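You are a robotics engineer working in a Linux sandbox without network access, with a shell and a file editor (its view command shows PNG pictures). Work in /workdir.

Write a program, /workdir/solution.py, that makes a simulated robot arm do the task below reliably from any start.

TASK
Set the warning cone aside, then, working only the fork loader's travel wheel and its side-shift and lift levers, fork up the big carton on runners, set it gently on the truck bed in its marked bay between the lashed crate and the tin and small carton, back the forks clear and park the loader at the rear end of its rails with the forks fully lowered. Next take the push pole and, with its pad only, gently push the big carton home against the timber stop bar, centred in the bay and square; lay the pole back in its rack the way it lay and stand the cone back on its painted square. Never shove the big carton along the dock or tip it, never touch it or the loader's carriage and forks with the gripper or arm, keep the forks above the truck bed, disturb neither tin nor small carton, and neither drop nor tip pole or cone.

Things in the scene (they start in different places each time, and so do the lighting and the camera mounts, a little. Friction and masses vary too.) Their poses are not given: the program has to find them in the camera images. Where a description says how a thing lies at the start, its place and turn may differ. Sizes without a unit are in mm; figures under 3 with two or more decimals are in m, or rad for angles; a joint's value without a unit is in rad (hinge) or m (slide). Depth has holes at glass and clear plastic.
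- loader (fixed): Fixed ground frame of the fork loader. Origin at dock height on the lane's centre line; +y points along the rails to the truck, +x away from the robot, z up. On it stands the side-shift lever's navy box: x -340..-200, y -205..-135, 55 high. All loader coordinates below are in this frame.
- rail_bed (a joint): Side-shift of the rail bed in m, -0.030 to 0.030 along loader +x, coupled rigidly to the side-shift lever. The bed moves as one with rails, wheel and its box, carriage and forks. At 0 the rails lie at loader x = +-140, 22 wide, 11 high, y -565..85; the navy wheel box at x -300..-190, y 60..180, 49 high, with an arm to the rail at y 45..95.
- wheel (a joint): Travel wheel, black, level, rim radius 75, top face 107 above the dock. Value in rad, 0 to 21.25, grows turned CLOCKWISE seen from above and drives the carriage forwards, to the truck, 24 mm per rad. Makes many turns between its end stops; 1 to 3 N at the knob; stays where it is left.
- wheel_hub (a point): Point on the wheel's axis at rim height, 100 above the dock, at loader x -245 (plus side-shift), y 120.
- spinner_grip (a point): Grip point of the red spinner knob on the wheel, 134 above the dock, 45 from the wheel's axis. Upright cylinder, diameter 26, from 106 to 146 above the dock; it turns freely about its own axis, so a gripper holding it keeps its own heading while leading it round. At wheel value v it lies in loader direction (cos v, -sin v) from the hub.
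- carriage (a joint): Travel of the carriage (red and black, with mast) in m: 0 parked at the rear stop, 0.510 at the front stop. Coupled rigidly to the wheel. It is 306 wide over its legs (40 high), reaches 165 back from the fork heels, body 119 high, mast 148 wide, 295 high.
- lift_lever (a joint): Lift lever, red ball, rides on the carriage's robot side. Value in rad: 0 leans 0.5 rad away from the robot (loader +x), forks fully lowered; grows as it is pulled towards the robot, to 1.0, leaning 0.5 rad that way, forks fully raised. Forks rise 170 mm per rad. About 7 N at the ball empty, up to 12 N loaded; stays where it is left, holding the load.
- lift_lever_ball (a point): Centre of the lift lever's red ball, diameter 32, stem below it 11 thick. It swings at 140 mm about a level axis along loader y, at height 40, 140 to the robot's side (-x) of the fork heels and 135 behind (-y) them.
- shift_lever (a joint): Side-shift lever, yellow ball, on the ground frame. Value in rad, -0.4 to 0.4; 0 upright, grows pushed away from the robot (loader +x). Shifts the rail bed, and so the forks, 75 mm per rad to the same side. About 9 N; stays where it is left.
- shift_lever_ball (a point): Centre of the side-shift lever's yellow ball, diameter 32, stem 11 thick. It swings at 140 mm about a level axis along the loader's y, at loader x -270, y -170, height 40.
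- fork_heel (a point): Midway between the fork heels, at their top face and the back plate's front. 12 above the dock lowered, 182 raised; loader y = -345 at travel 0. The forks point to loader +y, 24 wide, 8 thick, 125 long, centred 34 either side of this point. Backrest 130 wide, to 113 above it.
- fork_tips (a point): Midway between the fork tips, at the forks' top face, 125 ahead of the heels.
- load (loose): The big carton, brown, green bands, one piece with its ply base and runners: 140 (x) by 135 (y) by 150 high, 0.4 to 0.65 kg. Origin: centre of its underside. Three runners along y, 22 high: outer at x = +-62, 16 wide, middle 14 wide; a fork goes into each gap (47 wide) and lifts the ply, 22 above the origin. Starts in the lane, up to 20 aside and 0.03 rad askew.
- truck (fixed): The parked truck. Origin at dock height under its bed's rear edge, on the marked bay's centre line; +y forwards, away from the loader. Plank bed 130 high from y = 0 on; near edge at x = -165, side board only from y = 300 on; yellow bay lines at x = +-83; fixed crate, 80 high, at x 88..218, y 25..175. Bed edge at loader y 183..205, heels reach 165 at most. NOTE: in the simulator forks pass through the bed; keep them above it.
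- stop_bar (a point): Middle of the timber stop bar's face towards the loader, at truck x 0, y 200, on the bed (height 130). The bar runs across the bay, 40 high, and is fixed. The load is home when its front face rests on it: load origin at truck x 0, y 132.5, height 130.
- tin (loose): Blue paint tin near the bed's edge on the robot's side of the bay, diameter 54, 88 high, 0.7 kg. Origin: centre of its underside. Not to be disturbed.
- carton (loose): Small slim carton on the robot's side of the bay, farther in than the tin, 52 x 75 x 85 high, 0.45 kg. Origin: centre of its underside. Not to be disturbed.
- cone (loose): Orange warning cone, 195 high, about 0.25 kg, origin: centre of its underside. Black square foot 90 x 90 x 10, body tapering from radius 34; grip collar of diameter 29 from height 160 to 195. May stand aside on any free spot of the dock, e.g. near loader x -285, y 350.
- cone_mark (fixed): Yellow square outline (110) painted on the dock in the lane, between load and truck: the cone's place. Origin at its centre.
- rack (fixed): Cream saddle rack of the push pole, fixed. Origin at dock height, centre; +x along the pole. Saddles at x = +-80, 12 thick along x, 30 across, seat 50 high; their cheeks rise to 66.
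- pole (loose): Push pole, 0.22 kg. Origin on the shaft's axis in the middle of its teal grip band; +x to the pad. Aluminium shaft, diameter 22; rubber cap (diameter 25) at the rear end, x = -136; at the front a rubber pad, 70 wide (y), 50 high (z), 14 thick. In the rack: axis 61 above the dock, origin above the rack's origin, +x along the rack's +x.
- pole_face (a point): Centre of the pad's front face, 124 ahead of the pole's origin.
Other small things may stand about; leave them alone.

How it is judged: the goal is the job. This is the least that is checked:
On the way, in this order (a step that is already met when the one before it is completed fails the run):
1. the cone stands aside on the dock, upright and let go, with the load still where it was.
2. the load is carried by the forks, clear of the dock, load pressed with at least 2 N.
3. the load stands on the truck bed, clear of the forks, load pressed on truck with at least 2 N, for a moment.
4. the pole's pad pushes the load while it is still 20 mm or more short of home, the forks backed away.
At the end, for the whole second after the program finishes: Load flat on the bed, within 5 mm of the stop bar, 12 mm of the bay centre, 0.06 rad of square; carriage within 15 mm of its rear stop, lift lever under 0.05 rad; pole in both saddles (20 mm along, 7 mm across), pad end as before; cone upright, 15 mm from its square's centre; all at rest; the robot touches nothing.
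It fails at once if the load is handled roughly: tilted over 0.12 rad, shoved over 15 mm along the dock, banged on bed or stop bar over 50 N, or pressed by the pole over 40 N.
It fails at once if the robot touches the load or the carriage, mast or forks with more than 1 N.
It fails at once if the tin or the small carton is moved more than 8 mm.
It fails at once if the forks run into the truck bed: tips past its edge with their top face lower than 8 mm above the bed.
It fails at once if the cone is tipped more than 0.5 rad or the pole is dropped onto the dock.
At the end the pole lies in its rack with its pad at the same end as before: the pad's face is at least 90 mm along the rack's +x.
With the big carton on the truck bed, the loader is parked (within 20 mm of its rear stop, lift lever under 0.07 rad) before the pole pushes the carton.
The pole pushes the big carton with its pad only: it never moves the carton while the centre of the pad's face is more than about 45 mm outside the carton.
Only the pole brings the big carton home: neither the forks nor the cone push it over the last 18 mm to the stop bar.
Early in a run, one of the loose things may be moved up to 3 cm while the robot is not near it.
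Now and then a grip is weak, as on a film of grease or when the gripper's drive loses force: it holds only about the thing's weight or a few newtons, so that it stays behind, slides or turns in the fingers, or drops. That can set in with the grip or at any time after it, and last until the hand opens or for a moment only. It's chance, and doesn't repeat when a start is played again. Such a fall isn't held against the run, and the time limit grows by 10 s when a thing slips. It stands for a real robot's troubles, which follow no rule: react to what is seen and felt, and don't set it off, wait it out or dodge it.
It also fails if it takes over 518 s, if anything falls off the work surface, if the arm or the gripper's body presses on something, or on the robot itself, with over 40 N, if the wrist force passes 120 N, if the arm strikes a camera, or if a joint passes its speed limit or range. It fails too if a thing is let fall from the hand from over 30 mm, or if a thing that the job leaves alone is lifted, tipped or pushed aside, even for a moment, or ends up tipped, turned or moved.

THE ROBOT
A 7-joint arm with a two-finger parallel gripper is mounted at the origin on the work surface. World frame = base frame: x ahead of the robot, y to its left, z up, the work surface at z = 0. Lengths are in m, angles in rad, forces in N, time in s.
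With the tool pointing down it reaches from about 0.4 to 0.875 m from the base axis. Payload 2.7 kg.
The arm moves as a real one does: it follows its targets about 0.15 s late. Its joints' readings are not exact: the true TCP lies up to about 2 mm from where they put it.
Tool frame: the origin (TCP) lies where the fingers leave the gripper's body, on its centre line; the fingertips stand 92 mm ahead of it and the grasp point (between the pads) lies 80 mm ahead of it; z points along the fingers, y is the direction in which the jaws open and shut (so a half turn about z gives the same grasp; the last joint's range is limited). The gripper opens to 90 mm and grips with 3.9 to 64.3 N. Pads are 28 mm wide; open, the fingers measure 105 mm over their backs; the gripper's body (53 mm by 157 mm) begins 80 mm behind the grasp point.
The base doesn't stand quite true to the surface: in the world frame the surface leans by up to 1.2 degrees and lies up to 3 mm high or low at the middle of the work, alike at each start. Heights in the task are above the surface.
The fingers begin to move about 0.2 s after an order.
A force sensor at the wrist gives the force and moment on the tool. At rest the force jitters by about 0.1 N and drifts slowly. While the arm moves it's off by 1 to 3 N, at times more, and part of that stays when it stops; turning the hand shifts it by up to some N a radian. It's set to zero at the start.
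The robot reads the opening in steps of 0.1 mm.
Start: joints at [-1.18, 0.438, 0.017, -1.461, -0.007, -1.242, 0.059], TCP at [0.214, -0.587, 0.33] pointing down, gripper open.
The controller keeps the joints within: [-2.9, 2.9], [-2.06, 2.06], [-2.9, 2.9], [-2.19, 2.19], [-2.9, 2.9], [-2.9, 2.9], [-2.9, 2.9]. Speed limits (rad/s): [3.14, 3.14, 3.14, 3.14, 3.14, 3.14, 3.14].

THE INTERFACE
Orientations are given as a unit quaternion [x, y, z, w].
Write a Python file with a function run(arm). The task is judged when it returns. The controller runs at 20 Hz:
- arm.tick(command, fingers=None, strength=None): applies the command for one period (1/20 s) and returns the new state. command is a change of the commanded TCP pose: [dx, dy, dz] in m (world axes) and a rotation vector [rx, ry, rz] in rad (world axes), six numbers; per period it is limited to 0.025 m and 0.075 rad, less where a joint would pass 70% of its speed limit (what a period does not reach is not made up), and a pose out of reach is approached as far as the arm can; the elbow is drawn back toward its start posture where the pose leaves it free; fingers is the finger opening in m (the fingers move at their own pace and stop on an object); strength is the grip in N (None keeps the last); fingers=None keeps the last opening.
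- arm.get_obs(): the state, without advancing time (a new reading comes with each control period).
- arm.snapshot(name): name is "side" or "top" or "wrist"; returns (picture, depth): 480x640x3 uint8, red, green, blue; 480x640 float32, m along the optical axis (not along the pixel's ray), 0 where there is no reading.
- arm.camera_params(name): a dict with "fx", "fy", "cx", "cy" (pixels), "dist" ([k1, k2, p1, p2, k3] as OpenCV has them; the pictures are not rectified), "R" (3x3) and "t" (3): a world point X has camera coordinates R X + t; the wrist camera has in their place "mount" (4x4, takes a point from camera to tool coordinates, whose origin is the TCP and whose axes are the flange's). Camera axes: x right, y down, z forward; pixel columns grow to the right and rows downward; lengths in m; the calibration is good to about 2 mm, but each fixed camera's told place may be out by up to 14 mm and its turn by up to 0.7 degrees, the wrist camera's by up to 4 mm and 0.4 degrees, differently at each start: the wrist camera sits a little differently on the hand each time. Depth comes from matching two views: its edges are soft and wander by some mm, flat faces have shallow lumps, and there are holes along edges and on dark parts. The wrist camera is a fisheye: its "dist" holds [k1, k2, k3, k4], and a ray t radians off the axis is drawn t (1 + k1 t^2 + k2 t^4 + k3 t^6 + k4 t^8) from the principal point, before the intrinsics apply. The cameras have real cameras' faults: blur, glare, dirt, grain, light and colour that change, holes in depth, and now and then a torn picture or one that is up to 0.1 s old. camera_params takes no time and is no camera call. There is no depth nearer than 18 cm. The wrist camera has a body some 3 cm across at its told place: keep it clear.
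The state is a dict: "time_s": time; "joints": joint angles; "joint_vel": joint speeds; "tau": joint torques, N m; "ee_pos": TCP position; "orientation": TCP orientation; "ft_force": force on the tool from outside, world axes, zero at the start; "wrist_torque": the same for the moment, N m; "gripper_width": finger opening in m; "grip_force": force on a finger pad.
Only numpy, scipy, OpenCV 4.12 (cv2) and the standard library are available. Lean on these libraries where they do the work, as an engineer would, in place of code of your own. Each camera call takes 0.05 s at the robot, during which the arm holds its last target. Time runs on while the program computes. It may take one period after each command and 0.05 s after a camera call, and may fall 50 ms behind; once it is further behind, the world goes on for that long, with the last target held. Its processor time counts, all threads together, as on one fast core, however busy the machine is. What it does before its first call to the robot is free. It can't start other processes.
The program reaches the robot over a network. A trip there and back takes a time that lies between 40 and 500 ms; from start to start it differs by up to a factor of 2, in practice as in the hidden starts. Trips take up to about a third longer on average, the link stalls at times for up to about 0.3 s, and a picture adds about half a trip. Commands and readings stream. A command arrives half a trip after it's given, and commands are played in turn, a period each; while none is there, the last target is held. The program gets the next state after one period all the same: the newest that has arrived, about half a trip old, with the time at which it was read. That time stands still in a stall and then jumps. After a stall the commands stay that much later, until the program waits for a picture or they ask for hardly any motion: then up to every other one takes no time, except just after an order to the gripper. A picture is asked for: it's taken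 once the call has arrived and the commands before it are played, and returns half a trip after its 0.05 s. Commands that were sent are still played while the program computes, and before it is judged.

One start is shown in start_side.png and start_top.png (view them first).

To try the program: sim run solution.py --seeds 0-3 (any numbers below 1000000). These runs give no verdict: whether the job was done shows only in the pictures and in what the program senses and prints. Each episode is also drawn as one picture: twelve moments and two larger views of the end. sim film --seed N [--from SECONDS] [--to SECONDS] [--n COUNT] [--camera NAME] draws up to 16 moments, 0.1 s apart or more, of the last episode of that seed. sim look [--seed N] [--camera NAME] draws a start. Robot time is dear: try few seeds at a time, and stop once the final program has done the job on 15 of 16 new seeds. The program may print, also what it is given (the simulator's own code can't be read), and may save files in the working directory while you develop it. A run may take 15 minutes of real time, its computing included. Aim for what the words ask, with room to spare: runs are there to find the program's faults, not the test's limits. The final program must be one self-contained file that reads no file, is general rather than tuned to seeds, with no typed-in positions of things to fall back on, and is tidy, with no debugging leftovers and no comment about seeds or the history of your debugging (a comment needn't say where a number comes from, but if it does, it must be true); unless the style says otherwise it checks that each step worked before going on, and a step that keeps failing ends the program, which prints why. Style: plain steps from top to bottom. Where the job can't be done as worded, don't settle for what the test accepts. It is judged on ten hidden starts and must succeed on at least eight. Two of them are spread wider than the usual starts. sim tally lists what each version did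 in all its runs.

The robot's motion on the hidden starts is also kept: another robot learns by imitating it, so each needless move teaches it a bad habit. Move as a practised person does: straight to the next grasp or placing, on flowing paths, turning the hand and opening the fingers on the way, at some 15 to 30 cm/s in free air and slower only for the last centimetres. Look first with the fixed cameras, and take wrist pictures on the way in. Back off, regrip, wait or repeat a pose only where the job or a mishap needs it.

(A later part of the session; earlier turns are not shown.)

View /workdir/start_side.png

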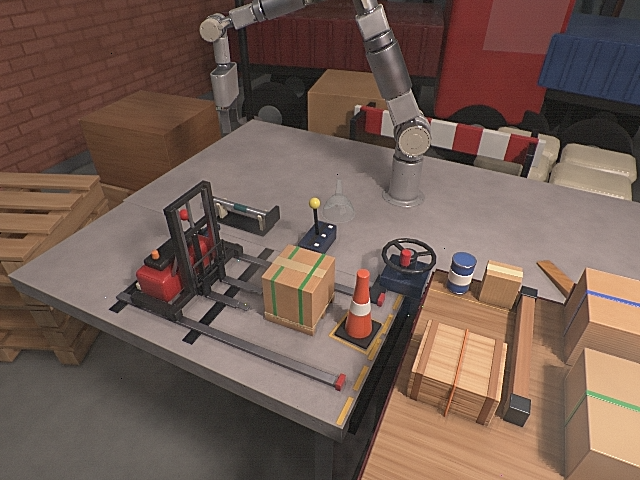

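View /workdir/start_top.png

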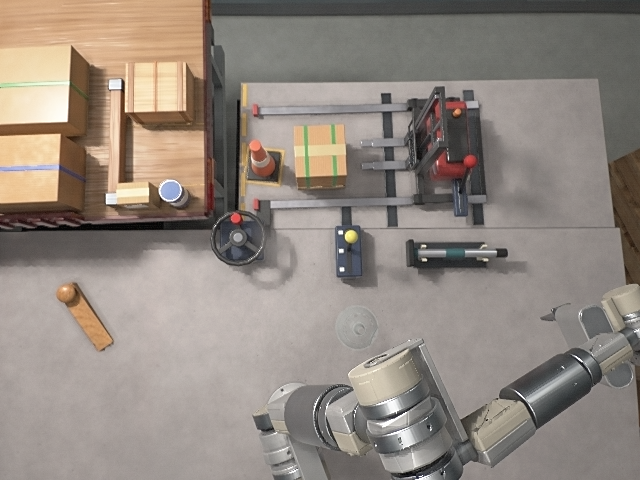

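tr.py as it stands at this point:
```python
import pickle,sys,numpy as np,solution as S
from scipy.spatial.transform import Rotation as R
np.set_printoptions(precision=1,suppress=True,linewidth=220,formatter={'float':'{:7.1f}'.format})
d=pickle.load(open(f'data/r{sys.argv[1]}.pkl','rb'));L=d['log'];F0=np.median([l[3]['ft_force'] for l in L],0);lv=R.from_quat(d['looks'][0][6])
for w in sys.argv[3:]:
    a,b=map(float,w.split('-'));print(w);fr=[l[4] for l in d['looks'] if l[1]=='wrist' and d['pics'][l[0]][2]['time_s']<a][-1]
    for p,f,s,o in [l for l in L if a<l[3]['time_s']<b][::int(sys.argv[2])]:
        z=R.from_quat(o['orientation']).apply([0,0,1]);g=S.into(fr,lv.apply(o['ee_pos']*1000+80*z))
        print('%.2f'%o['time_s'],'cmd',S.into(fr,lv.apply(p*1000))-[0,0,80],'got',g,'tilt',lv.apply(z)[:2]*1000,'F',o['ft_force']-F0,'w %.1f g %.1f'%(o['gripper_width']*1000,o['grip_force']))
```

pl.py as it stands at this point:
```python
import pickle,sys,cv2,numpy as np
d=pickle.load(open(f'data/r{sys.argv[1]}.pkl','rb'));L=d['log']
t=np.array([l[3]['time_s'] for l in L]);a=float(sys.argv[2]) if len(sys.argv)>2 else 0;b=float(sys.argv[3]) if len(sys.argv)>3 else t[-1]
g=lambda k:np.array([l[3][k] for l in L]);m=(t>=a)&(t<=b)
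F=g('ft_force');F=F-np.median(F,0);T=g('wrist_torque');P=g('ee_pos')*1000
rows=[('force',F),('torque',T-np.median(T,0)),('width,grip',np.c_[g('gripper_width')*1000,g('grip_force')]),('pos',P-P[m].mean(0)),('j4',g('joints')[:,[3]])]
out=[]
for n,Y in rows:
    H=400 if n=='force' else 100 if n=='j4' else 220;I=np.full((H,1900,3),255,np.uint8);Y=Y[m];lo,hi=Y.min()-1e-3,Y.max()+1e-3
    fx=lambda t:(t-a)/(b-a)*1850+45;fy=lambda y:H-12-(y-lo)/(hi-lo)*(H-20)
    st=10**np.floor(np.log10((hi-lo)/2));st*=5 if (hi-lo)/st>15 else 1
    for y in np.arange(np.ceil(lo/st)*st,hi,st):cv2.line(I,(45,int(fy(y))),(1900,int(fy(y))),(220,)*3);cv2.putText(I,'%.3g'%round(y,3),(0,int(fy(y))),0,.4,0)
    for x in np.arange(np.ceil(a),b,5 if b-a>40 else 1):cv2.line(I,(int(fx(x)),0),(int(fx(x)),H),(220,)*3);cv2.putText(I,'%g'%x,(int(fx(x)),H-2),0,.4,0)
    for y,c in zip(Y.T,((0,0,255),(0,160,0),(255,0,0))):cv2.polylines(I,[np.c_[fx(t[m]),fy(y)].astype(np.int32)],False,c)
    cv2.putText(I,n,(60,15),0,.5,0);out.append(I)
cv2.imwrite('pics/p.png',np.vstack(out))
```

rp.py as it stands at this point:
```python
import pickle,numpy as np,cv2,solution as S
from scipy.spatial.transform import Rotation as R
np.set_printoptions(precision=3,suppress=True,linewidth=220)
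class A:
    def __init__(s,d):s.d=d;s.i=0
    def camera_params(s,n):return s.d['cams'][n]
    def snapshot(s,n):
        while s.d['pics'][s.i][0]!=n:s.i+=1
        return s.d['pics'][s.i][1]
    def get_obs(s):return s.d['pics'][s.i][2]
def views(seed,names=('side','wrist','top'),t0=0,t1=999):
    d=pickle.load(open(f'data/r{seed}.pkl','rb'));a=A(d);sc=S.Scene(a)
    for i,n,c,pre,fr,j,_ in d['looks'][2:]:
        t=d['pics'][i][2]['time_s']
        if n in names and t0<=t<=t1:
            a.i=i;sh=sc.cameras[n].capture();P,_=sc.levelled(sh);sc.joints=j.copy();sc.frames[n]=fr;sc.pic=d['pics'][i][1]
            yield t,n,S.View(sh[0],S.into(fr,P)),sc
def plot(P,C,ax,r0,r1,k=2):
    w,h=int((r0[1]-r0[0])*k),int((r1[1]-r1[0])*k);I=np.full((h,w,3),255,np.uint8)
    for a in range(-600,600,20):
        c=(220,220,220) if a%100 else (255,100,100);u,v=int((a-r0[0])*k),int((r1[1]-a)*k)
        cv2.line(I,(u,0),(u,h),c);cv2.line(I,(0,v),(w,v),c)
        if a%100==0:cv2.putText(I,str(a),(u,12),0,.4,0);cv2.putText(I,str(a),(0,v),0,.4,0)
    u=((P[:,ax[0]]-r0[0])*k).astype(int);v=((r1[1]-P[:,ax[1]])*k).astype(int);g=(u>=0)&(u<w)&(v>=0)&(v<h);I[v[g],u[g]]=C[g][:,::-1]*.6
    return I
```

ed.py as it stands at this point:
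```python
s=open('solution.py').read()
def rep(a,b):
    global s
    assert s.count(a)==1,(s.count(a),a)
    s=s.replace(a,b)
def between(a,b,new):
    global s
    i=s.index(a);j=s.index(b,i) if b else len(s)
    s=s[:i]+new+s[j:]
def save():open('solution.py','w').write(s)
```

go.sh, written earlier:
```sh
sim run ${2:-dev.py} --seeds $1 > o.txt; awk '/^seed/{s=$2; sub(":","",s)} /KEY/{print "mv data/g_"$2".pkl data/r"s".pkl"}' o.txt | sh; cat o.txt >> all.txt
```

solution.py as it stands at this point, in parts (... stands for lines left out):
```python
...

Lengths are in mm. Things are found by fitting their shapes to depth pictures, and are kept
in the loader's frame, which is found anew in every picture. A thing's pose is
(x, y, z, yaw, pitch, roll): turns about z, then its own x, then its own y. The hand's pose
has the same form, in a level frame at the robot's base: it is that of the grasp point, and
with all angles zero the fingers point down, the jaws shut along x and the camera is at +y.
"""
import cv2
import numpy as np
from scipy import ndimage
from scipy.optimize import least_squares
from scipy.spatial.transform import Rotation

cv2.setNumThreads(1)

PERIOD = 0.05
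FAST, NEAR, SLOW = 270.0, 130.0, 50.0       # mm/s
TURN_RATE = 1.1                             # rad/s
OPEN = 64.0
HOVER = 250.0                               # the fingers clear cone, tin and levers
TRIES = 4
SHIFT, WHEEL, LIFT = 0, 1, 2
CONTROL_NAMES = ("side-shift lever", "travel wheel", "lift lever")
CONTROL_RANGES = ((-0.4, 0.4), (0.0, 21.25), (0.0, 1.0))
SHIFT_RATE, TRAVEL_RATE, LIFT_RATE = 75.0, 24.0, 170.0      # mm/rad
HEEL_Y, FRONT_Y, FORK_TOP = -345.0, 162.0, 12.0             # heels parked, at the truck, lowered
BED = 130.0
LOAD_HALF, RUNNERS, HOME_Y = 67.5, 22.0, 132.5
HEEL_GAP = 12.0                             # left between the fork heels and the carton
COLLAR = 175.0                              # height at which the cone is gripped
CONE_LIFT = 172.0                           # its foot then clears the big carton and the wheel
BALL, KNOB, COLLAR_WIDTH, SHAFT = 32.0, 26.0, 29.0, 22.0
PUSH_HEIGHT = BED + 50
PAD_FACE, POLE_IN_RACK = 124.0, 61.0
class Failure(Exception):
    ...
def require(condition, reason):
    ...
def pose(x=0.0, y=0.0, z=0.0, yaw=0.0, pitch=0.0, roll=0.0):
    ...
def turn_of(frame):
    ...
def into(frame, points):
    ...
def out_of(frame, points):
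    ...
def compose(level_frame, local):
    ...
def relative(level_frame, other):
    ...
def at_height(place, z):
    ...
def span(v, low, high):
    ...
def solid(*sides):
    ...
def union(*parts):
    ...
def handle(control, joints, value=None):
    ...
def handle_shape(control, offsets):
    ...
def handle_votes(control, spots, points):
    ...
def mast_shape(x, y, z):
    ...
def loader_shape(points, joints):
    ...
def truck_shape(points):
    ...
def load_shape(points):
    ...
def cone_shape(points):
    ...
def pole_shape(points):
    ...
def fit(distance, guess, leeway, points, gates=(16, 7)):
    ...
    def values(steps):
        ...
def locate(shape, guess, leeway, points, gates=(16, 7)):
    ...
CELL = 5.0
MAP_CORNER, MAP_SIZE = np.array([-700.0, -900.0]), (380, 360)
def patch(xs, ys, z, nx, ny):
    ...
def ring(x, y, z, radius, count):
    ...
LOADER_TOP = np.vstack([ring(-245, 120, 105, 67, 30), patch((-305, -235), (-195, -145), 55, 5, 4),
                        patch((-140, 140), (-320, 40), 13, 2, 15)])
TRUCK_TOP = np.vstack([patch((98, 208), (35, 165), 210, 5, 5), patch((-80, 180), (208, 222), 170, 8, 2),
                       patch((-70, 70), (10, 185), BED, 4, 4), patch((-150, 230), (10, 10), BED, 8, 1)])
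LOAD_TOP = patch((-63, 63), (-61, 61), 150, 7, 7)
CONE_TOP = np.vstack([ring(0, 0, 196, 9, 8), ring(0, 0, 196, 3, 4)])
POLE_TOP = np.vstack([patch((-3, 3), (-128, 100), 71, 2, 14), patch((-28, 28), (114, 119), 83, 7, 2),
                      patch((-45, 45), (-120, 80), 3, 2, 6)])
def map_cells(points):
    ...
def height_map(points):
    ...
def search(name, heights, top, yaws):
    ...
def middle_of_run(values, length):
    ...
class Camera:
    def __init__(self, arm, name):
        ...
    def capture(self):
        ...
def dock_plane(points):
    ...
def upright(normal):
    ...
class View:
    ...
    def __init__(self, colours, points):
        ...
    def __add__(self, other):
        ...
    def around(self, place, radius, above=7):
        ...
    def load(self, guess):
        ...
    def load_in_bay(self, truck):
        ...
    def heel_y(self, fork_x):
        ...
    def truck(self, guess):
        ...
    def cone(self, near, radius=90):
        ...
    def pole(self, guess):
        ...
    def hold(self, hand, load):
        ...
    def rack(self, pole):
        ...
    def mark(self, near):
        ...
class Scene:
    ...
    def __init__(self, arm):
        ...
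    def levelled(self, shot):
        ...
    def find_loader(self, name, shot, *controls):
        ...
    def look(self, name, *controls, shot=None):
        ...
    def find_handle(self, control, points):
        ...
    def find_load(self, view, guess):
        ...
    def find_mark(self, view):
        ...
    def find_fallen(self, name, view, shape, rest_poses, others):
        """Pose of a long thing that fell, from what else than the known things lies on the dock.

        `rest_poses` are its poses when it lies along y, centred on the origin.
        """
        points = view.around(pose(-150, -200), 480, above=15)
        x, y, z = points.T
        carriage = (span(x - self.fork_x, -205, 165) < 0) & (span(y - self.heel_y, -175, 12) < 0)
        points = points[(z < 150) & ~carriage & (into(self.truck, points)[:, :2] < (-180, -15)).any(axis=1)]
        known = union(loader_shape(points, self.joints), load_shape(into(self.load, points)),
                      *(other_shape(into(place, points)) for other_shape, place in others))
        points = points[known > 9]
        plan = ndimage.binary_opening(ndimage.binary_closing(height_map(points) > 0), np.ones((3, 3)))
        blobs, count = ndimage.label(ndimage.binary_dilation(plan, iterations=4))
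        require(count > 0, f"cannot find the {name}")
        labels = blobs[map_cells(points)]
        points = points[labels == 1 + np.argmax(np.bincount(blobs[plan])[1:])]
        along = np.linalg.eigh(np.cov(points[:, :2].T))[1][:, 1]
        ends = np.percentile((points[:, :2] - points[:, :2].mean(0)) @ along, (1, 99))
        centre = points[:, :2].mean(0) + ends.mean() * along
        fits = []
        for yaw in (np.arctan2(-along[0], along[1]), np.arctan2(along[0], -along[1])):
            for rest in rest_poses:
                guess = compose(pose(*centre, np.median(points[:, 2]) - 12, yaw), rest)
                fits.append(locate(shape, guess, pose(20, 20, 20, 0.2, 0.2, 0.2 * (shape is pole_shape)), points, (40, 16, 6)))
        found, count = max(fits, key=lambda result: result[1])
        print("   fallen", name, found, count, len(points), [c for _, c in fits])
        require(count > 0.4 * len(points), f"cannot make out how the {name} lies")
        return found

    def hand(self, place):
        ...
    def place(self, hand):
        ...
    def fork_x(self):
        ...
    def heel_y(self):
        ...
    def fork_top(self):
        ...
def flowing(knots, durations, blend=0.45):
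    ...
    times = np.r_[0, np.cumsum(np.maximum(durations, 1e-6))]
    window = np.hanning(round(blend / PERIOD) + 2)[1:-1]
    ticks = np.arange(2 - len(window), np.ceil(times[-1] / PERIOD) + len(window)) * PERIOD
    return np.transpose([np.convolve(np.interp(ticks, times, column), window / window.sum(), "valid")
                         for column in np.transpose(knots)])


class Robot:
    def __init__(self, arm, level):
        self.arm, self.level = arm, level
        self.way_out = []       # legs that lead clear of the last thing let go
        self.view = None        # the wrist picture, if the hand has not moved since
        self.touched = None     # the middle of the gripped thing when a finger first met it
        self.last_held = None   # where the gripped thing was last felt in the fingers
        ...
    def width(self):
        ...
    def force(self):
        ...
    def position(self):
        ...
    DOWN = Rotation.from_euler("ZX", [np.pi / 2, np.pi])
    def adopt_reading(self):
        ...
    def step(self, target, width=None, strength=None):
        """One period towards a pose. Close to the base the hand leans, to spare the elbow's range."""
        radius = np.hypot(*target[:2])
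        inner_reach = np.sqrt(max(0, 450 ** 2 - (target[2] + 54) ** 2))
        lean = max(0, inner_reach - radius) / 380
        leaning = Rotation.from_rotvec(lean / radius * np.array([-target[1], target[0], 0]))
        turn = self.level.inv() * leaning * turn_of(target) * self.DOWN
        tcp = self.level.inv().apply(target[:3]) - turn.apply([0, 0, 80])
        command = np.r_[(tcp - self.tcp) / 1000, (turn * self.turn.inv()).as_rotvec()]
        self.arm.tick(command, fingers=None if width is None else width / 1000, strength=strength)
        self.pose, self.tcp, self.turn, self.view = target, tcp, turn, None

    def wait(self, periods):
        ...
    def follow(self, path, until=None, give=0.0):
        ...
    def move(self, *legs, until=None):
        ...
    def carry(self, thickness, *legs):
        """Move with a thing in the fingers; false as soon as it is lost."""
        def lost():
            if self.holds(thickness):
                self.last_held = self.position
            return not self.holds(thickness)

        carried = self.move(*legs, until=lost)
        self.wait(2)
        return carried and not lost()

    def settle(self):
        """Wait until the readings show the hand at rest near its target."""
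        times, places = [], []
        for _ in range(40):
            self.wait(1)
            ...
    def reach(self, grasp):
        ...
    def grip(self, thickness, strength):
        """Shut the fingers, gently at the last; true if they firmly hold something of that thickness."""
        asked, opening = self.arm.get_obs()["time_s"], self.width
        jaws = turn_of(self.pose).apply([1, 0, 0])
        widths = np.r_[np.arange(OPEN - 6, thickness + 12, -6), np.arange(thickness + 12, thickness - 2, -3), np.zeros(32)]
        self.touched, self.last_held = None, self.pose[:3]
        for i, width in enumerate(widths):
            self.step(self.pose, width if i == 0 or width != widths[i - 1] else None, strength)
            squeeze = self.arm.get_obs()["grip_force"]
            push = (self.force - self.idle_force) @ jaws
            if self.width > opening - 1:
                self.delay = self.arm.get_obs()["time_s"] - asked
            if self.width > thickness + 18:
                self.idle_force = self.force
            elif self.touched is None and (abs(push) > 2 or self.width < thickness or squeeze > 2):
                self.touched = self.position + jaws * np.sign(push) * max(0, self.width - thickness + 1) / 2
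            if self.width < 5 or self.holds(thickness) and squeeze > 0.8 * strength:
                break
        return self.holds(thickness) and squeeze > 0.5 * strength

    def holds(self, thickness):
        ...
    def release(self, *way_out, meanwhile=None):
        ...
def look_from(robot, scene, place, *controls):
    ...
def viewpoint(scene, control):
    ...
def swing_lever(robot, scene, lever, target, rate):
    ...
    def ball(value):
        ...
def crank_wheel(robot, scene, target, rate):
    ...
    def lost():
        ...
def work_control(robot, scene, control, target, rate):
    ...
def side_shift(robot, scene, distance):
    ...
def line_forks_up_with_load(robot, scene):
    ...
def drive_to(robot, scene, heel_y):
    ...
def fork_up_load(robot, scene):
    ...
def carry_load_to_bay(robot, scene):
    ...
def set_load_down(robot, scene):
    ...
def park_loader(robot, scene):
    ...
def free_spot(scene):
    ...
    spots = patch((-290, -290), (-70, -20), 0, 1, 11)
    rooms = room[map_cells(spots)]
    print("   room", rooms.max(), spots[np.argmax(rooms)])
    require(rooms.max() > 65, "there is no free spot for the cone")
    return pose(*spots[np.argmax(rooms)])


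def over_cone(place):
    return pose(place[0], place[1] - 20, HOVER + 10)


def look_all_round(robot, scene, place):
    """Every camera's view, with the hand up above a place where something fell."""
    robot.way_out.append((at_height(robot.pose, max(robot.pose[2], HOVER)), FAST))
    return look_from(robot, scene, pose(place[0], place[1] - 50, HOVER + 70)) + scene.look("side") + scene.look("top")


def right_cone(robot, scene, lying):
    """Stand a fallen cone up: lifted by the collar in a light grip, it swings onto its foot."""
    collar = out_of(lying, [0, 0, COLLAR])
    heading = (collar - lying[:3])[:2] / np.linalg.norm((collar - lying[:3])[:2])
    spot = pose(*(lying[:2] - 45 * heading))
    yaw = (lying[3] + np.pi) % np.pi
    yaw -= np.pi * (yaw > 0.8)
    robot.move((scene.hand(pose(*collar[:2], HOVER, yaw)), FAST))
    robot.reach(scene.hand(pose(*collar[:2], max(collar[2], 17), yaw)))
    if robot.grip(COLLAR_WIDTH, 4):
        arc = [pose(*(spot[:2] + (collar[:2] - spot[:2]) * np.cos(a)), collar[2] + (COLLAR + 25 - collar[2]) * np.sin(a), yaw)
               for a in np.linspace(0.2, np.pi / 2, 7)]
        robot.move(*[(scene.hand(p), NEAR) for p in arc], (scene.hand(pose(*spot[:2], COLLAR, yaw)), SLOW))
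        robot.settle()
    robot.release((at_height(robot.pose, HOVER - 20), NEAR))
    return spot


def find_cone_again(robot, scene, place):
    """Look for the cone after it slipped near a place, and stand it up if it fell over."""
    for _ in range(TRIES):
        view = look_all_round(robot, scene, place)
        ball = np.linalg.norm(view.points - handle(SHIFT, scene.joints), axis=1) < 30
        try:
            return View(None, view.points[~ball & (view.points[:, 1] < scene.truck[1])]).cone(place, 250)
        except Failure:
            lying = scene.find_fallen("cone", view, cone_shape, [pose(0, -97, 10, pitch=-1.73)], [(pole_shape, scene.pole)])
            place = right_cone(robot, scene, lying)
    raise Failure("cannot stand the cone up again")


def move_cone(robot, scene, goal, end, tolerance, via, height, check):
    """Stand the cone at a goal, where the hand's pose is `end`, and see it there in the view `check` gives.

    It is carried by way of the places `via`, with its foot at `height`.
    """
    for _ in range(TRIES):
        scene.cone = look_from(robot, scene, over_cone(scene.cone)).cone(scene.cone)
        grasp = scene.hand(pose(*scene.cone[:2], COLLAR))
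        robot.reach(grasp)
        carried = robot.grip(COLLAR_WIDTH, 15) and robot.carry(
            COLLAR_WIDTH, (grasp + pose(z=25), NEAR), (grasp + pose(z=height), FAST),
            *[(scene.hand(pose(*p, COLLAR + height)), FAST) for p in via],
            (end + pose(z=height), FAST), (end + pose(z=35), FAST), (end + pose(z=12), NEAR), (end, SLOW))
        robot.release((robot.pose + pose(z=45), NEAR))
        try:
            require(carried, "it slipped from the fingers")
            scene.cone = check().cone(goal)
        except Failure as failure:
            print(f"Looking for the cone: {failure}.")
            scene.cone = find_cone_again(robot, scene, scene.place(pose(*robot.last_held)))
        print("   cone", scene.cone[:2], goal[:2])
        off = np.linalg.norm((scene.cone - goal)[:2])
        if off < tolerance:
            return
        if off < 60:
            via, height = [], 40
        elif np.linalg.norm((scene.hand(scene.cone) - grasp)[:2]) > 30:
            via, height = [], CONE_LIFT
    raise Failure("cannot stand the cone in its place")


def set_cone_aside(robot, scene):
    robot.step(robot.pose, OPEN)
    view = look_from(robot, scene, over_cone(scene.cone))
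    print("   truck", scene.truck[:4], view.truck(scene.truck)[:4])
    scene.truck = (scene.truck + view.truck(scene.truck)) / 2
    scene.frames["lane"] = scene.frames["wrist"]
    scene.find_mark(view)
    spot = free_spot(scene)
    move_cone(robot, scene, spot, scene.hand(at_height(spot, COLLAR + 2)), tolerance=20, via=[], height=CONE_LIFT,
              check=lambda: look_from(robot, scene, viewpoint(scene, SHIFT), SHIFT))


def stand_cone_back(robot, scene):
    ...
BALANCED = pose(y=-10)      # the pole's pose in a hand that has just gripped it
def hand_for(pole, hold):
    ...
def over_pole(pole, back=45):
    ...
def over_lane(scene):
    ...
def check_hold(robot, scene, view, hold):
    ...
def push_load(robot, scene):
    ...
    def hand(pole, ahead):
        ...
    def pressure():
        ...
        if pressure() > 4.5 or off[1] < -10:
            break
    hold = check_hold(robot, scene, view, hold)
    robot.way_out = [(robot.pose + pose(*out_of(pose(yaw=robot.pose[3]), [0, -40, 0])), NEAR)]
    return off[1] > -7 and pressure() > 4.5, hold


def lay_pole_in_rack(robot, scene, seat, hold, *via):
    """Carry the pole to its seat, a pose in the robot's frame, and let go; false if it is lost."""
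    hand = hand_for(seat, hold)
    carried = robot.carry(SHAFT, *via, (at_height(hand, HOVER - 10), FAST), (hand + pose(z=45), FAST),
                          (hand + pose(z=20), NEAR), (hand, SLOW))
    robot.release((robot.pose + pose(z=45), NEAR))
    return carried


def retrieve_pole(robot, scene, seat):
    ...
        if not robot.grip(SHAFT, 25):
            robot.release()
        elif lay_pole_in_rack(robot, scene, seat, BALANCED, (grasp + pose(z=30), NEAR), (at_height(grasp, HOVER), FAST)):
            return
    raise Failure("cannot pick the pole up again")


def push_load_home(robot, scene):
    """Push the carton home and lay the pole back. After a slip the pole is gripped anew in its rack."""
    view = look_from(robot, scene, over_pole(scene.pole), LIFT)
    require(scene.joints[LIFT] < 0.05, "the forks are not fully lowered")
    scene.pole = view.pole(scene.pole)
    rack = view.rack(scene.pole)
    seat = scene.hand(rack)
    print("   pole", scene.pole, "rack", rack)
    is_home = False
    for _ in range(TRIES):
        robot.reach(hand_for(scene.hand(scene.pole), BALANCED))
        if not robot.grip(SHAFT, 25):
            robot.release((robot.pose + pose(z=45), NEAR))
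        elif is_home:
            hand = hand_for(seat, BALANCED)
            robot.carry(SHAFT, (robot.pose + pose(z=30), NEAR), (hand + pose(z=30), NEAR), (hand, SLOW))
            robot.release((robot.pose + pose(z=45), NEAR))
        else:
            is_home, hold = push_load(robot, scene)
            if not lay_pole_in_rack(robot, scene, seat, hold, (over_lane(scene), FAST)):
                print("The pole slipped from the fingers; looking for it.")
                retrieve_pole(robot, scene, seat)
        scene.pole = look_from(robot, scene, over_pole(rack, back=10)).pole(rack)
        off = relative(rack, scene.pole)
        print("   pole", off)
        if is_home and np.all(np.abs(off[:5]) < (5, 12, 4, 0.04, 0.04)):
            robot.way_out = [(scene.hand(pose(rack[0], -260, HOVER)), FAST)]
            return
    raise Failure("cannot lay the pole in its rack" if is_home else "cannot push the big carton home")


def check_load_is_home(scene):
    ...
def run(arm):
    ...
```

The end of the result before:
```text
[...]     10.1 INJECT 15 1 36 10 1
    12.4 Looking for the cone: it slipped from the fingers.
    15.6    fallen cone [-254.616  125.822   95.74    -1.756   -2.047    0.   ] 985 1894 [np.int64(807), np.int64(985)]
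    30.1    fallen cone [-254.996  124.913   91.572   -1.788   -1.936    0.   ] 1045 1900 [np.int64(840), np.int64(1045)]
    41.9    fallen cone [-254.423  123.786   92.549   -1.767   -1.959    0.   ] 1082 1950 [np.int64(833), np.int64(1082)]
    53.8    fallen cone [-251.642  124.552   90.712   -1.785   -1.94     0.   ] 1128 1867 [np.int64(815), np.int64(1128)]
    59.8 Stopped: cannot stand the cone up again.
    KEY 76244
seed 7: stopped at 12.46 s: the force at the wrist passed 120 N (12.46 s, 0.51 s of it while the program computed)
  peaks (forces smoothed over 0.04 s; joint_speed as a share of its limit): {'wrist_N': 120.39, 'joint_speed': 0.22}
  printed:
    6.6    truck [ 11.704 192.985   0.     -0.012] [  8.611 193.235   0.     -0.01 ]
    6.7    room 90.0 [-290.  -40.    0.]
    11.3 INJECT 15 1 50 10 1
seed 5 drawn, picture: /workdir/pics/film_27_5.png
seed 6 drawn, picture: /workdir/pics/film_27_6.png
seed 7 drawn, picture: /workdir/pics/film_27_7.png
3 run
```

```bash
cd /workdir; python3 tr.py 5 3 17.5-21.5 | cut -c1-200; python3 pl.py 5; cat > a8.py <<'E'
from rp import *
import sys
o=[]
for a in sys.argv[1:]:
    s,t=a.split(':');d=pickle.load(open(f'data/r{s}.pkl','rb'))
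    g=lambda n:min((p for p in d['pics'] if p[0]==n),key=lambda p:abs(p[2]['time_s']-float(t)))[1][0][...,::-1]
    o.append(np.vstack([g('wrist')[:330,80:560],cv2.resize(g('side')[120:400,180:500],(480,420))]))
cv2.imwrite('pics/w.png',np.hstack(o))
E
python3 a8.py 5:38 5:53 5:69 6:15
```

View /workdir/pics/w.png

View /workdir/pics/p.png

```text
17.5-21.5
18.18 cmd [    7.9    40.8   259.8] got [    7.8    41.0   260.6] tilt [   -0.5     2.1] F [    0.5    -1.0    -0.1] w 64.0 g 0.0
18.27 cmd [    7.7    43.5   253.8] got [    7.8    40.9   260.6] tilt [   -0.5     2.0] F [    0.5    -1.0    -0.1] w 64.0 g 0.0
18.43 cmd [    6.9    52.1   234.2] got [    7.9    41.0   260.6] tilt [   -0.4     2.0] F [    0.5    -1.0    -0.1] w 64.0 g 0.0
18.62 cmd [    6.3    59.3   210.8] got [    7.8    41.0   260.6] tilt [   -0.5     2.1] F [    0.5    -1.0    -0.1] w 64.0 g 0.0
18.77 cmd [    6.1    60.9   192.0] got [    8.1    41.5   260.2] tilt [    0.9     2.3] F [    0.8    -1.3     0.2] w 64.0 g 0.0
18.91 cmd [    6.1    61.0   180.3] got [    8.0    45.2   254.5] tilt [    2.5     3.0] F [    0.3    -0.9     0.7] w 64.0 g 0.0
19.05 cmd [    6.1    61.0   175.7] got [    7.4    52.7   239.0] tilt [    2.1     4.1] F [    0.4    -0.8     0.2] w 64.0 g 0.0
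19.21 cmd [    6.1    61.0   174.9] got [    6.1    59.8   214.5] tilt [   -0.8     3.2] F [    0.7    -0.8    -0.3] w 64.0 g 0.0
19.37 cmd [    6.1    61.0   174.9] got [    5.6    61.2   195.0] tilt [   -2.0     1.9] F [    0.8    -0.5    -0.2] w 64.0 g 0.0
19.52 cmd [    6.1    61.0   174.9] got [    6.1    60.8   183.8] tilt [   -0.6     1.6] F [    0.7    -0.9    -0.6] w 64.0 g 0.0
19.68 cmd [    6.1    61.0   174.9] got [    6.1    60.5   177.6] tilt [   -0.2     1.3] F [    0.7    -0.6    -0.3] w 64.0 g 0.0
19.81 cmd [    6.1    61.0   174.9] got [    6.3    60.5   176.3] tilt [    0.4     1.1] F [    0.8    -0.8     0.1] w 64.0 g 0.0
19.96 cmd [    6.1    61.0   174.9] got [    6.4    60.5   176.2] tilt [    0.9     1.0] F [    0.6    -1.0     0.1] w 57.5 g 0.0
20.11 cmd [    6.1    61.0   174.9] got [    6.4    60.5   176.1] tilt [    0.7     0.8] F [    0.5    -1.0     0.1] w 41.3 g 0.0
20.27 cmd [    6.1    61.0   174.9] got [    6.3    60.4   176.0] tilt [    0.5     0.6] F [   -0.6    -1.0     1.1] w 32.3 g 0.4
20.43 cmd [    6.1    61.0   175.1] got [    6.3    60.4   175.8] tilt [    0.5     0.4] F [    0.0    -0.9     0.9] w 28.5 g 14.9
20.57 cmd [    6.1    61.0   179.7] got [    6.3    60.5   175.8] tilt [    0.5     0.4] F [    2.0    -0.8    -0.6] w 28.5 g 13.0
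20.72 cmd [    6.1    61.0   197.3] got [    6.2    60.5   175.7] tilt [    0.3     0.4] F [    0.6    -1.3    -0.6] w 28.5 g 12.4
20.88 cmd [    6.1    61.0   229.7] got [    6.2    60.3   175.8] tilt [    0.3     1.3] F [    0.9    -1.0    -0.1] w 28.5 g 12.4
20.98 cmd [    6.1    61.0   269.5] got [    6.2    60.2   175.7] tilt [    0.2     1.4] F [    1.0    -0.9     0.0] w 28.5 g 12.4
21.17 cmd [    5.6    60.8   309.5] got [    4.9    60.0   175.9] tilt [   -4.1     0.7] F [    1.7    -1.2    -1.3] w 28.5 g 12.4
21.31 cmd [   -5.2    57.1   338.6] got [    3.3    59.3   187.2] tilt [  -12.7    -1.4] F [    1.7    -0.3    -1.9] w 28.5 g 12.4
21.45 cmd [  -35.8    46.7   346.9] got [    4.7    58.7   217.1] tilt [   -8.5    -2.4] F [    1.2    -1.1    -1.0] w 16.5 g 0.0
```

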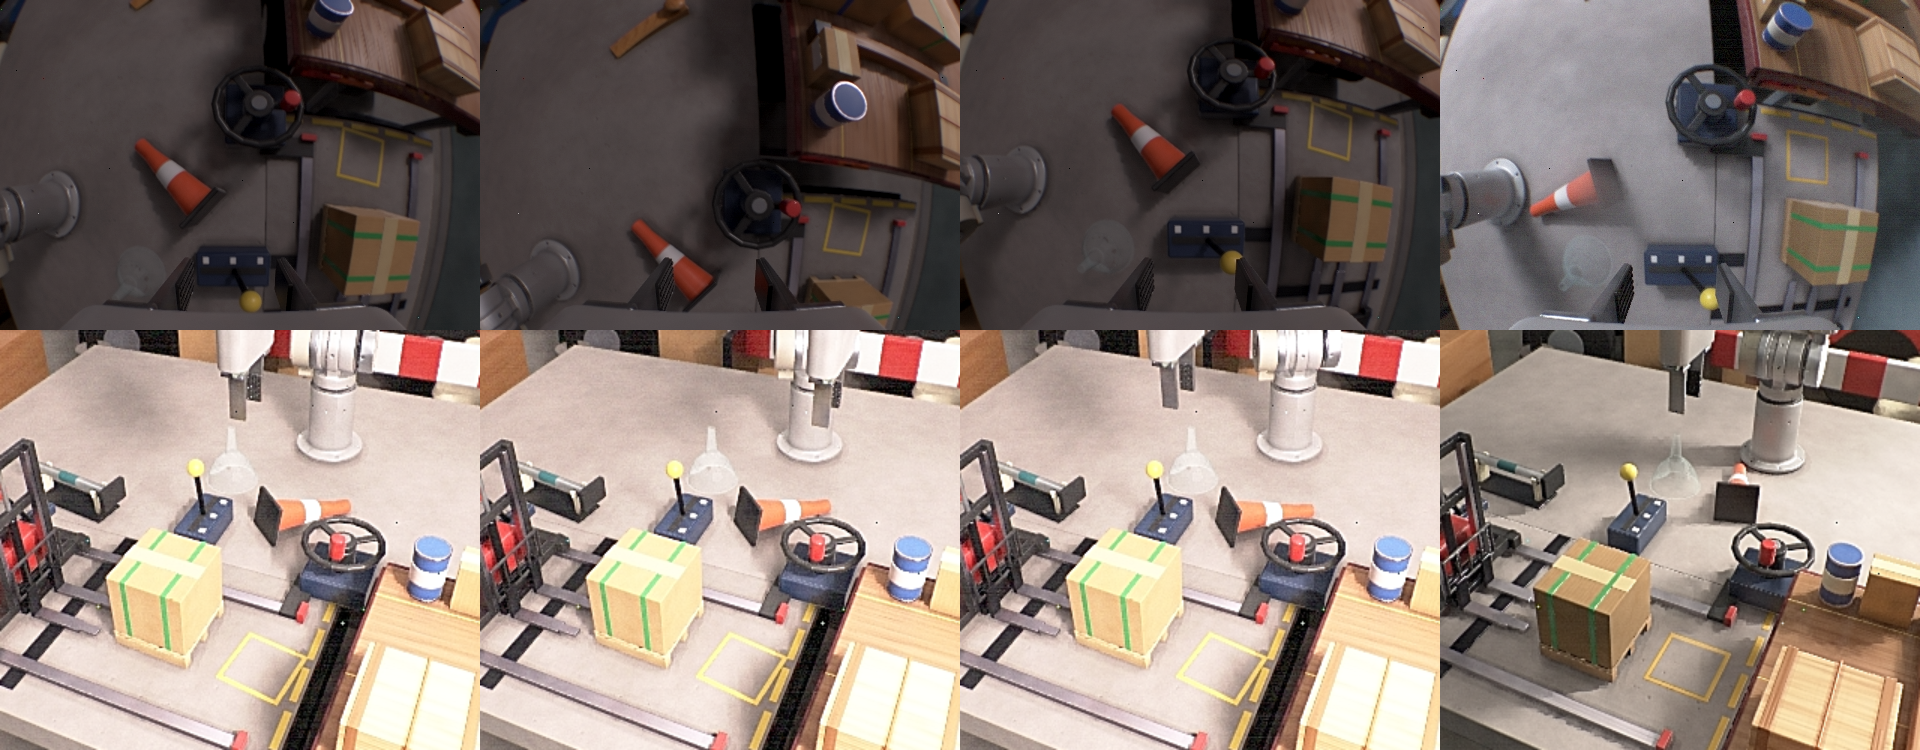

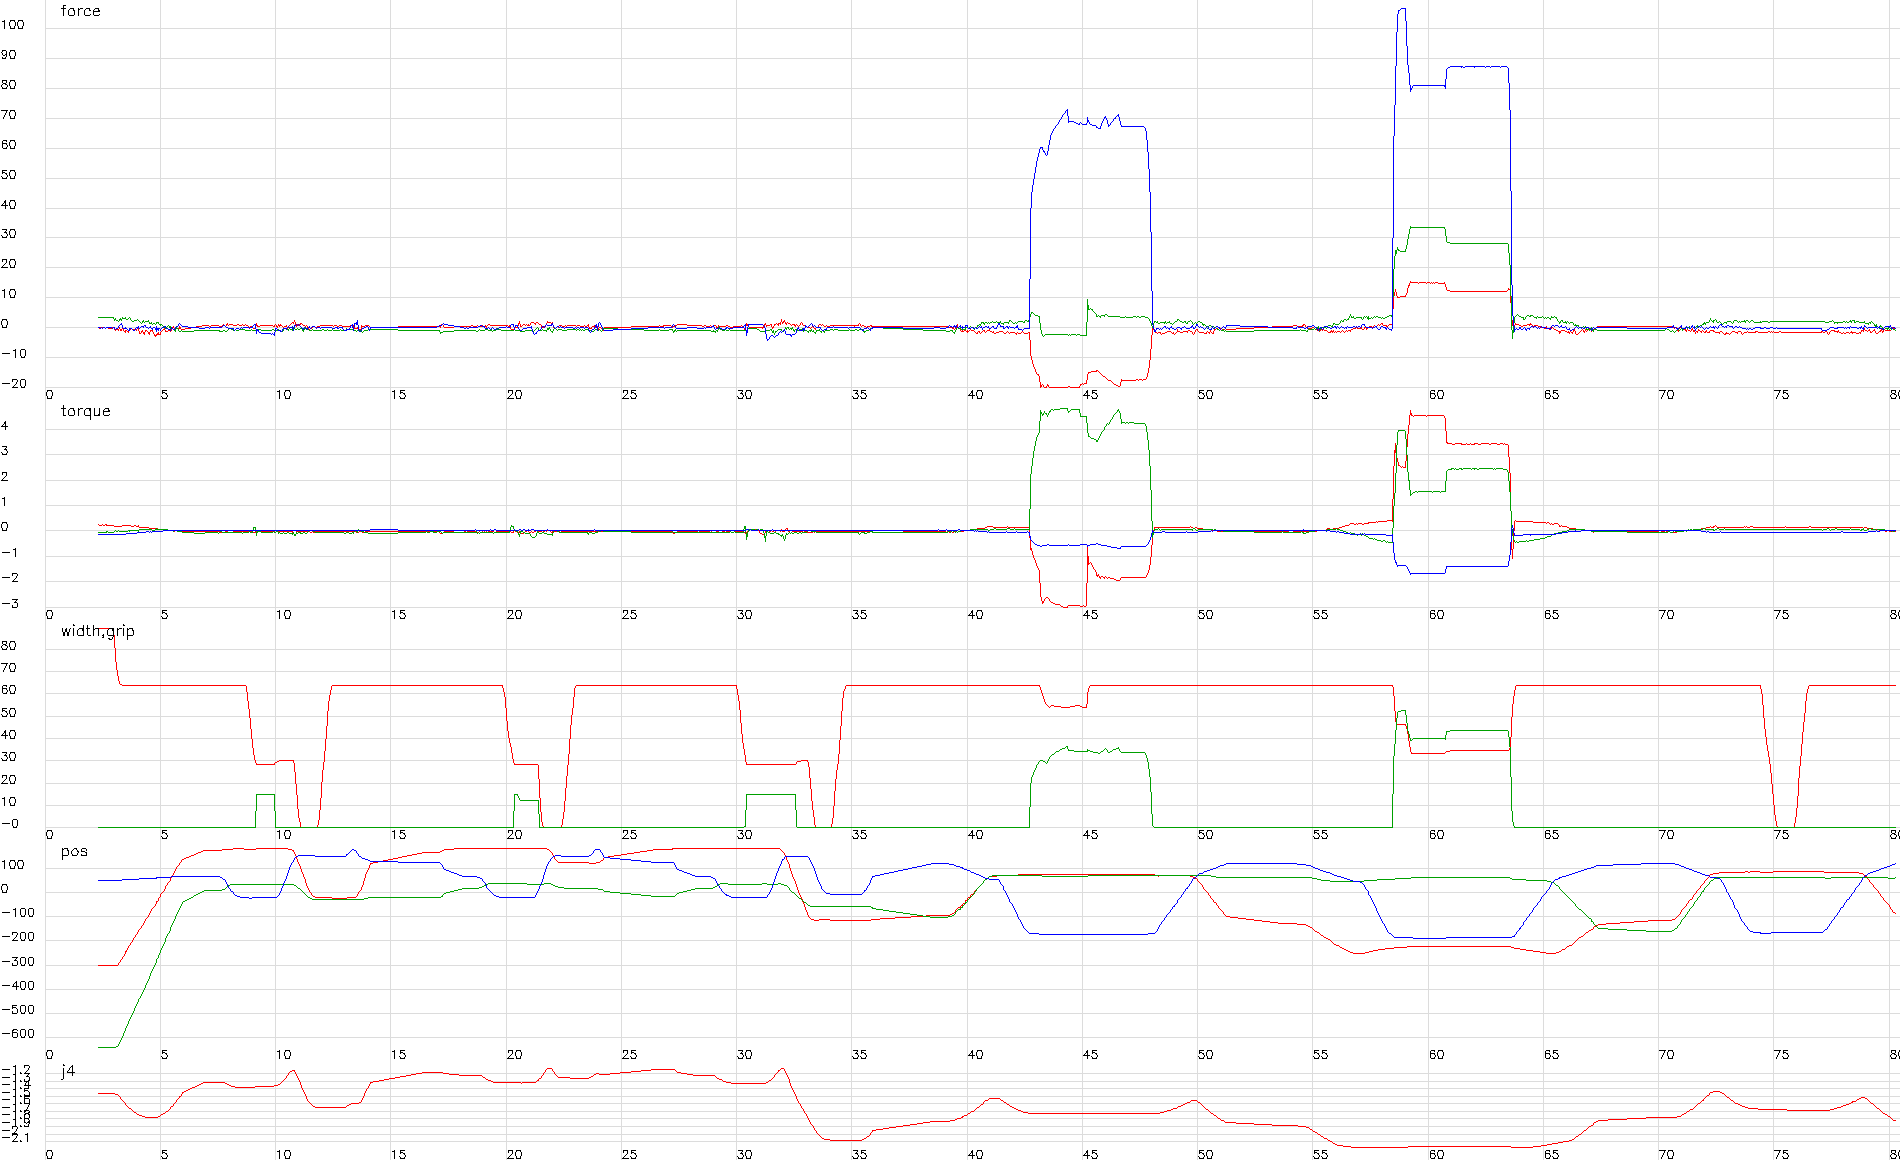

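```bash
cd /workdir; cat > e5.py <<'E'
from ed import *
rep('''        points = points[(z < 150) & ~carriage & (into(self.truck, points)[:, :2] < (-180, -15)).any(axis=1)]
''','''        wheel = (np.hypot(x - self.fork_x + 245, y - 120) < 88) & (z < 118)
        truck = (into(self.truck, points)[:, :2] > (-180, -15)).all(axis=1)
        points = points[(z < 150) & ~carriage & ~wheel & ~truck]
''')
rep('''        inner_reach = np.sqrt(max(0, 450 ** 2 - (target[2] + 54) ** 2))
        lean = max(0, inner_reach - radius) / 380
        leaning = Rotation.from_rotvec(lean / radius''','''        leaning = Rotation.from_rotvec(lean_needed(target) / radius''')
rep('''class Robot:''','''def lean_needed(hand):
    """How far the hand must lean outwards to keep the wrist far enough from the shoulder."""
    x, y, z = out_of(hand, [0, 0, 380])
    return max(0, np.sqrt(max(0, 450 ** 2 - (z - 326) ** 2)) - np.hypot(x, y)) / 380


def within_reach(hand):
    """A grasp on the dock, pitched just enough that the jaws can stay level."""
    for pitch in sorted(np.arange(-0.7, 0.71, 0.05), key=abs):
        if lean_needed(hand + pose(pitch=pitch)) < 0.04:
            return hand + pose(pitch=pitch)
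    raise Failure("what fell lies out of reach")


class Robot:''')
rep('''        carried = self.move(*legs, until=lost)
        self.wait(2)
        return carried and not lost()
''','''        return not lost() and self.move(*legs, until=lost)

    def landing(self, end, overlap):
        """The last legs of setting down a thing that reaches `overlap` above the fingertips.

        One is slow: had the thing dropped, the news must arrive before the fingers bear down on it.
        """
        return [(end + pose(z=overlap + 3), 0.7 * FAST), (end + pose(z=overlap - 12), 15 / self.delay), (end, 40)]
''')
rep('''self.delay = self.arm.get_obs()["time_s"] - asked''','''self.delay = np.clip(self.arm.get_obs()["time_s"] - asked, 0.3, 1.0)''')
between('def right_cone','def move_cone','''def right_cone(robot, scene, lying):
    """Stand a fallen cone up: lifted by the collar in a light grip, it swings onto its foot."""
    collar = out_of(lying, [0, 0, COLLAR])
    spot = compose(pose(*lying[:2], yaw=lying[3]), pose(y=-45))
    yaw = (lying[3] + 2.3) % np.pi - 2.3
    grasp = within_reach(scene.hand(pose(*collar[:2], max(collar[2], 20), yaw)))
    end = scene.hand(pose(*spot[:2], COLLAR + 3, yaw))
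    robot.way_out = [(at_height(grasp, HOVER), FAST)]
    robot.reach(grasp)
    if robot.grip(COLLAR_WIDTH, 4):
        arc = [at_height(end + (grasp - end) * np.cos(a), grasp[2] + (end[2] + 25 - grasp[2]) * np.sin(a))
               for a in np.linspace(0.2, np.pi / 2, 7)]
        robot.carry(COLLAR_WIDTH, *[(p, NEAR) for p in arc], (end, 30))
    robot.release((at_height(robot.pose, HOVER - 20), NEAR))
    return spot


def find_cone_again(robot, scene, place):
    """Look for the cone after it slipped near a place, and stand it up if it fell over."""
    def standing(view, radius):
        ball = np.linalg.norm(view.points - handle(SHIFT, scene.joints), axis=1) < 30
        truck = (into(scene.truck, view.points)[:, :2] > (-180, -15)).all(axis=1)
        return View(None, view.points[~ball & ~truck]).cone(place, radius)

    for _ in range(TRIES):
        with suppress(Failure):
            return standing(look_from(robot, scene, over_cone(place)), 150)
        view = look_all_round(robot, scene, place)
        with suppress(Failure):
            return standing(view, 250)
        lying = scene.find_fallen("cone", view, cone_shape, [pose(0, -97, 10, pitch=-1.73)], [(pole_shape, scene.pole)])
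        place = right_cone(robot, scene, lying)
    raise Failure("cannot stand the cone up again")


''')
rep('import cv2\n','from contextlib import suppress\n\nimport cv2\n')
between('        carried = robot.grip(COLLAR_WIDTH, 15)','        robot.release((robot.pose + pose(z=45), NEAR))\n        try','''        route = [grasp + pose(z=height), *(scene.hand(pose(*p, COLLAR + height)) for p in via), end + pose(z=height)]
        carried = robot.grip(COLLAR_WIDTH, 15) and robot.carry(
            COLLAR_WIDTH, (grasp + pose(z=35), NEAR), *[(p, 0.7 * FAST) for p in route], *robot.landing(end, 32))
''')
rep('''    spot = free_spot(scene)
''','''    spot = free_spot(scene)
    via, height = way_past_load(scene)
''')
rep("via=[], height=CONE_LIFT,\n","via=via, height=height,\n")
rep('''def over_cone(''','''def way_past_load(scene):
    """Places and foot height for carrying the cone low between carton and wheel, or else over them."""
    corner = out_of(scene.load, [-70, LOAD_HALF, 0])[:2]
    foot, rim_and_cone = 64, 106
    slack = np.linalg.norm(corner - (scene.fork_x - 245, 120)) - foot - rim_and_cone
    print("   slack", slack)
    if slack < 36:
        return [], CONE_LIFT
    radius = foot + min(28, 0.6 * slack)
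    return [corner + radius * np.array([np.cos(a), np.sin(a)]) for a in np.radians([90, 115, 140])], 64


def over_cone(''')
between('def lay_pole_in_rack','def push_load_home','''def lay_pole_in_rack(robot, seat, hold, *via):
    """Carry the pole along some legs and down to its seat, a pose in the robot's frame, and let go."""
    hand = hand_for(seat, hold)
    if not robot.carry(SHAFT, *via, (at_height(hand, via[-1][0][2]), FAST), *robot.landing(hand, 23)):
        print("The pole slipped from the fingers; looking for it.")
    robot.release((robot.pose + pose(z=45), NEAR))


def find_pole_in_rack(robot, scene, rack, seat):
    """Look at the pole in its rack, having fetched it back first if it fell somewhere else."""
    for _ in range(TRIES):
        if np.linalg.norm(robot.last_held[:2] - seat[:2]) < 40:
            with suppress(Failure):
                return look_from(robot, scene, over_pole(rack, back=10)).pole(rack)
        view = look_all_round(robot, scene, scene.place(pose(*robot.last_held)))
        rest_poses = [pose(y=6), pose(y=6, roll=np.pi / 2)]
        pole = scene.hand(scene.find_fallen("pole", view, pole_shape, rest_poses, [(cone_shape, scene.cone)]))
        pole[3] = (pole[3] + 4.9) % (2 * np.pi) - 4.9
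        grasp = within_reach(hand_for(pole, BALANCED) + pose(z=2))
        robot.way_out = [(at_height(grasp, HOVER), FAST)]
        robot.reach(grasp)
        robot.grip(SHAFT, 25)
        hold = np.r_[into(grasp, pole[:3]), 0, pole[4] - grasp[4], 0]
        lay_pole_in_rack(robot, seat, hold, (grasp + pose(z=30), NEAR), (at_height(grasp, HOVER), FAST))
    raise Failure("cannot pick the pole up again")


''')
between('''        elif is_home:''','        off = relative(rack, scene.pole)','''        elif is_home:
            lay_pole_in_rack(robot, seat, BALANCED, (robot.pose + pose(z=40), NEAR))
        else:
            is_home, hold = push_load(robot, scene)
            lay_pole_in_rack(robot, seat, hold, (over_lane(scene), FAST))
        scene.pole = find_pole_in_rack(robot, scene, rack, seat)
''')
save()
E
python3 e5.py
cat > faults.json <<'E'
{"13658":[[15,1,22,10,1],[8,1,20,25,3],[13,2,12,200,0],[25,1,2,16,1],[25,2,45,10,1]],
 "76244":[[15,1,36,10,1],[8,2,50,20,3],[25,1,62,10,1]],
 "52636":[[15,1,44,10,1],[13,3,5,200,0],[25,1,118,8,0.1],[15,2,25,10,1]]}
E
sh go.sh 5-7 inj.py; grep -v ' look ' o.txt
```

```text
seed 5: ran (60.66 s, 0.88 s of it while the program computed)
  peaks (forces smoothed over 0.04 s; joint_speed as a share of its limit): {'wrist_N': 20.54, 'joint_speed': 0.2}
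  printed:
    6.9    truck [-10.879 205.013   0.     -0.017] [-10.866 203.212   0.     -0.018]
    6.9    room 90.0 [-290.  -40.    0.]
    6.9    slack 50.147164257981984
    10.3 INJECT 15 1 22 10 1
    11.4 Looking for the cone: it slipped from the fingers.
    13.7    cone [ 7.598 59.374] [-290.  -40.]
    23.1    cone [-286.924  -35.169] [-290.  -40.]
    23.1    load [ -19.428 -116.209    0.304   -0.032] -32.483915774182854
    27.4    lever 0 -0.2590447610179758 -0.24092379069480435 [-4.374  0.566  1.965]
    28.4    load [ -15.985 -113.688   -0.352   -0.033] 0.43954130779859213
    34.6 INJECT 8 1 20 25 3
    37.7 Lost hold of the travel wheel; taking it again.
    44.2 Lost hold of the travel wheel; taking it again.
    50.9 Lost hold of the travel wheel; taking it again.
    57.8 Lost hold of the travel wheel; taking it again.
    58.9 Stopped: cannot work the travel wheel.
    KEY 13658
seed 6: ran (63.78 s, 1.22 s of it while the program computed)
  peaks (forces smoothed over 0.04 s; joint_speed as a share of its limit): {'wrist_N': 4.11, 'joint_speed': 0.49}
  printed:
    6.1    truck [  3.297 186.72    0.      0.019] [  4.298 183.608   0.      0.012]
    6.2    room 90.0 [-290.  -40.    0.]
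    6.2    slack 61.855921534925415
    10.0 INJECT 15 1 36 10 1
    12.4 Looking for the cone: it slipped from the fingers.
    16.7    fallen cone [-298.793  -15.665   49.262    1.568   -1.743    0.   ] 3112 3566 [np.int64(3112), np.int64(1005)]
    29.8    fallen cone [-298.42   -15.92    50.144    1.561   -1.753    0.   ] 3537 4166 [np.int64(3537), np.int64(1203)]
    42.9    fallen cone [-298.567  -15.914   49.815    1.548   -1.749    0.   ] 3490 4066 [np.int64(3490), np.int64(1150)]
    56.0    fallen cone [-298.346  -15.729   49.713    1.536   -1.748    0.   ] 3442 4001 [np.int64(3442), np.int64(1120)]
    62.1 Stopped: cannot stand the cone up again.
    KEY 76244
seed 7: ran (25.75 s, 0.72 s of it while the program computed)
  peaks (forces smoothed over 0.04 s; joint_speed as a share of its limit): {'wrist_N': 4.17, 'joint_speed': 0.17}
  printed:
    6.6    truck [  9.551 193.502   0.     -0.016] [  7.45  193.342   0.     -0.01 ]
    6.7    room 90.0 [-290.  -40.    0.]
    6.7    slack 54.87448929057825
    11.1 Looking for the cone: it slipped from the fingers.
    13.3    cone [-10.021  58.595] [-290.  -40.]
    16.8 INJECT 15 2 25 10 1
    19.2 Looking for the cone: it slipped from the fingers.
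    24.3    fallen cone [-140.257   38.383   56.245    2.359   -2.175    0.   ] 794 2634 [np.int64(738), np.int64(794)]
    24.3 Stopped: cannot make out how the cone lies.
    KEY 52636
seed 5 drawn, picture: /workdir/pics/film_30_5.png
seed 6 drawn, picture: /workdir/pics/film_30_6.png
seed 7 drawn, picture: /workdir/pics/film_30_7.png
3 run
```

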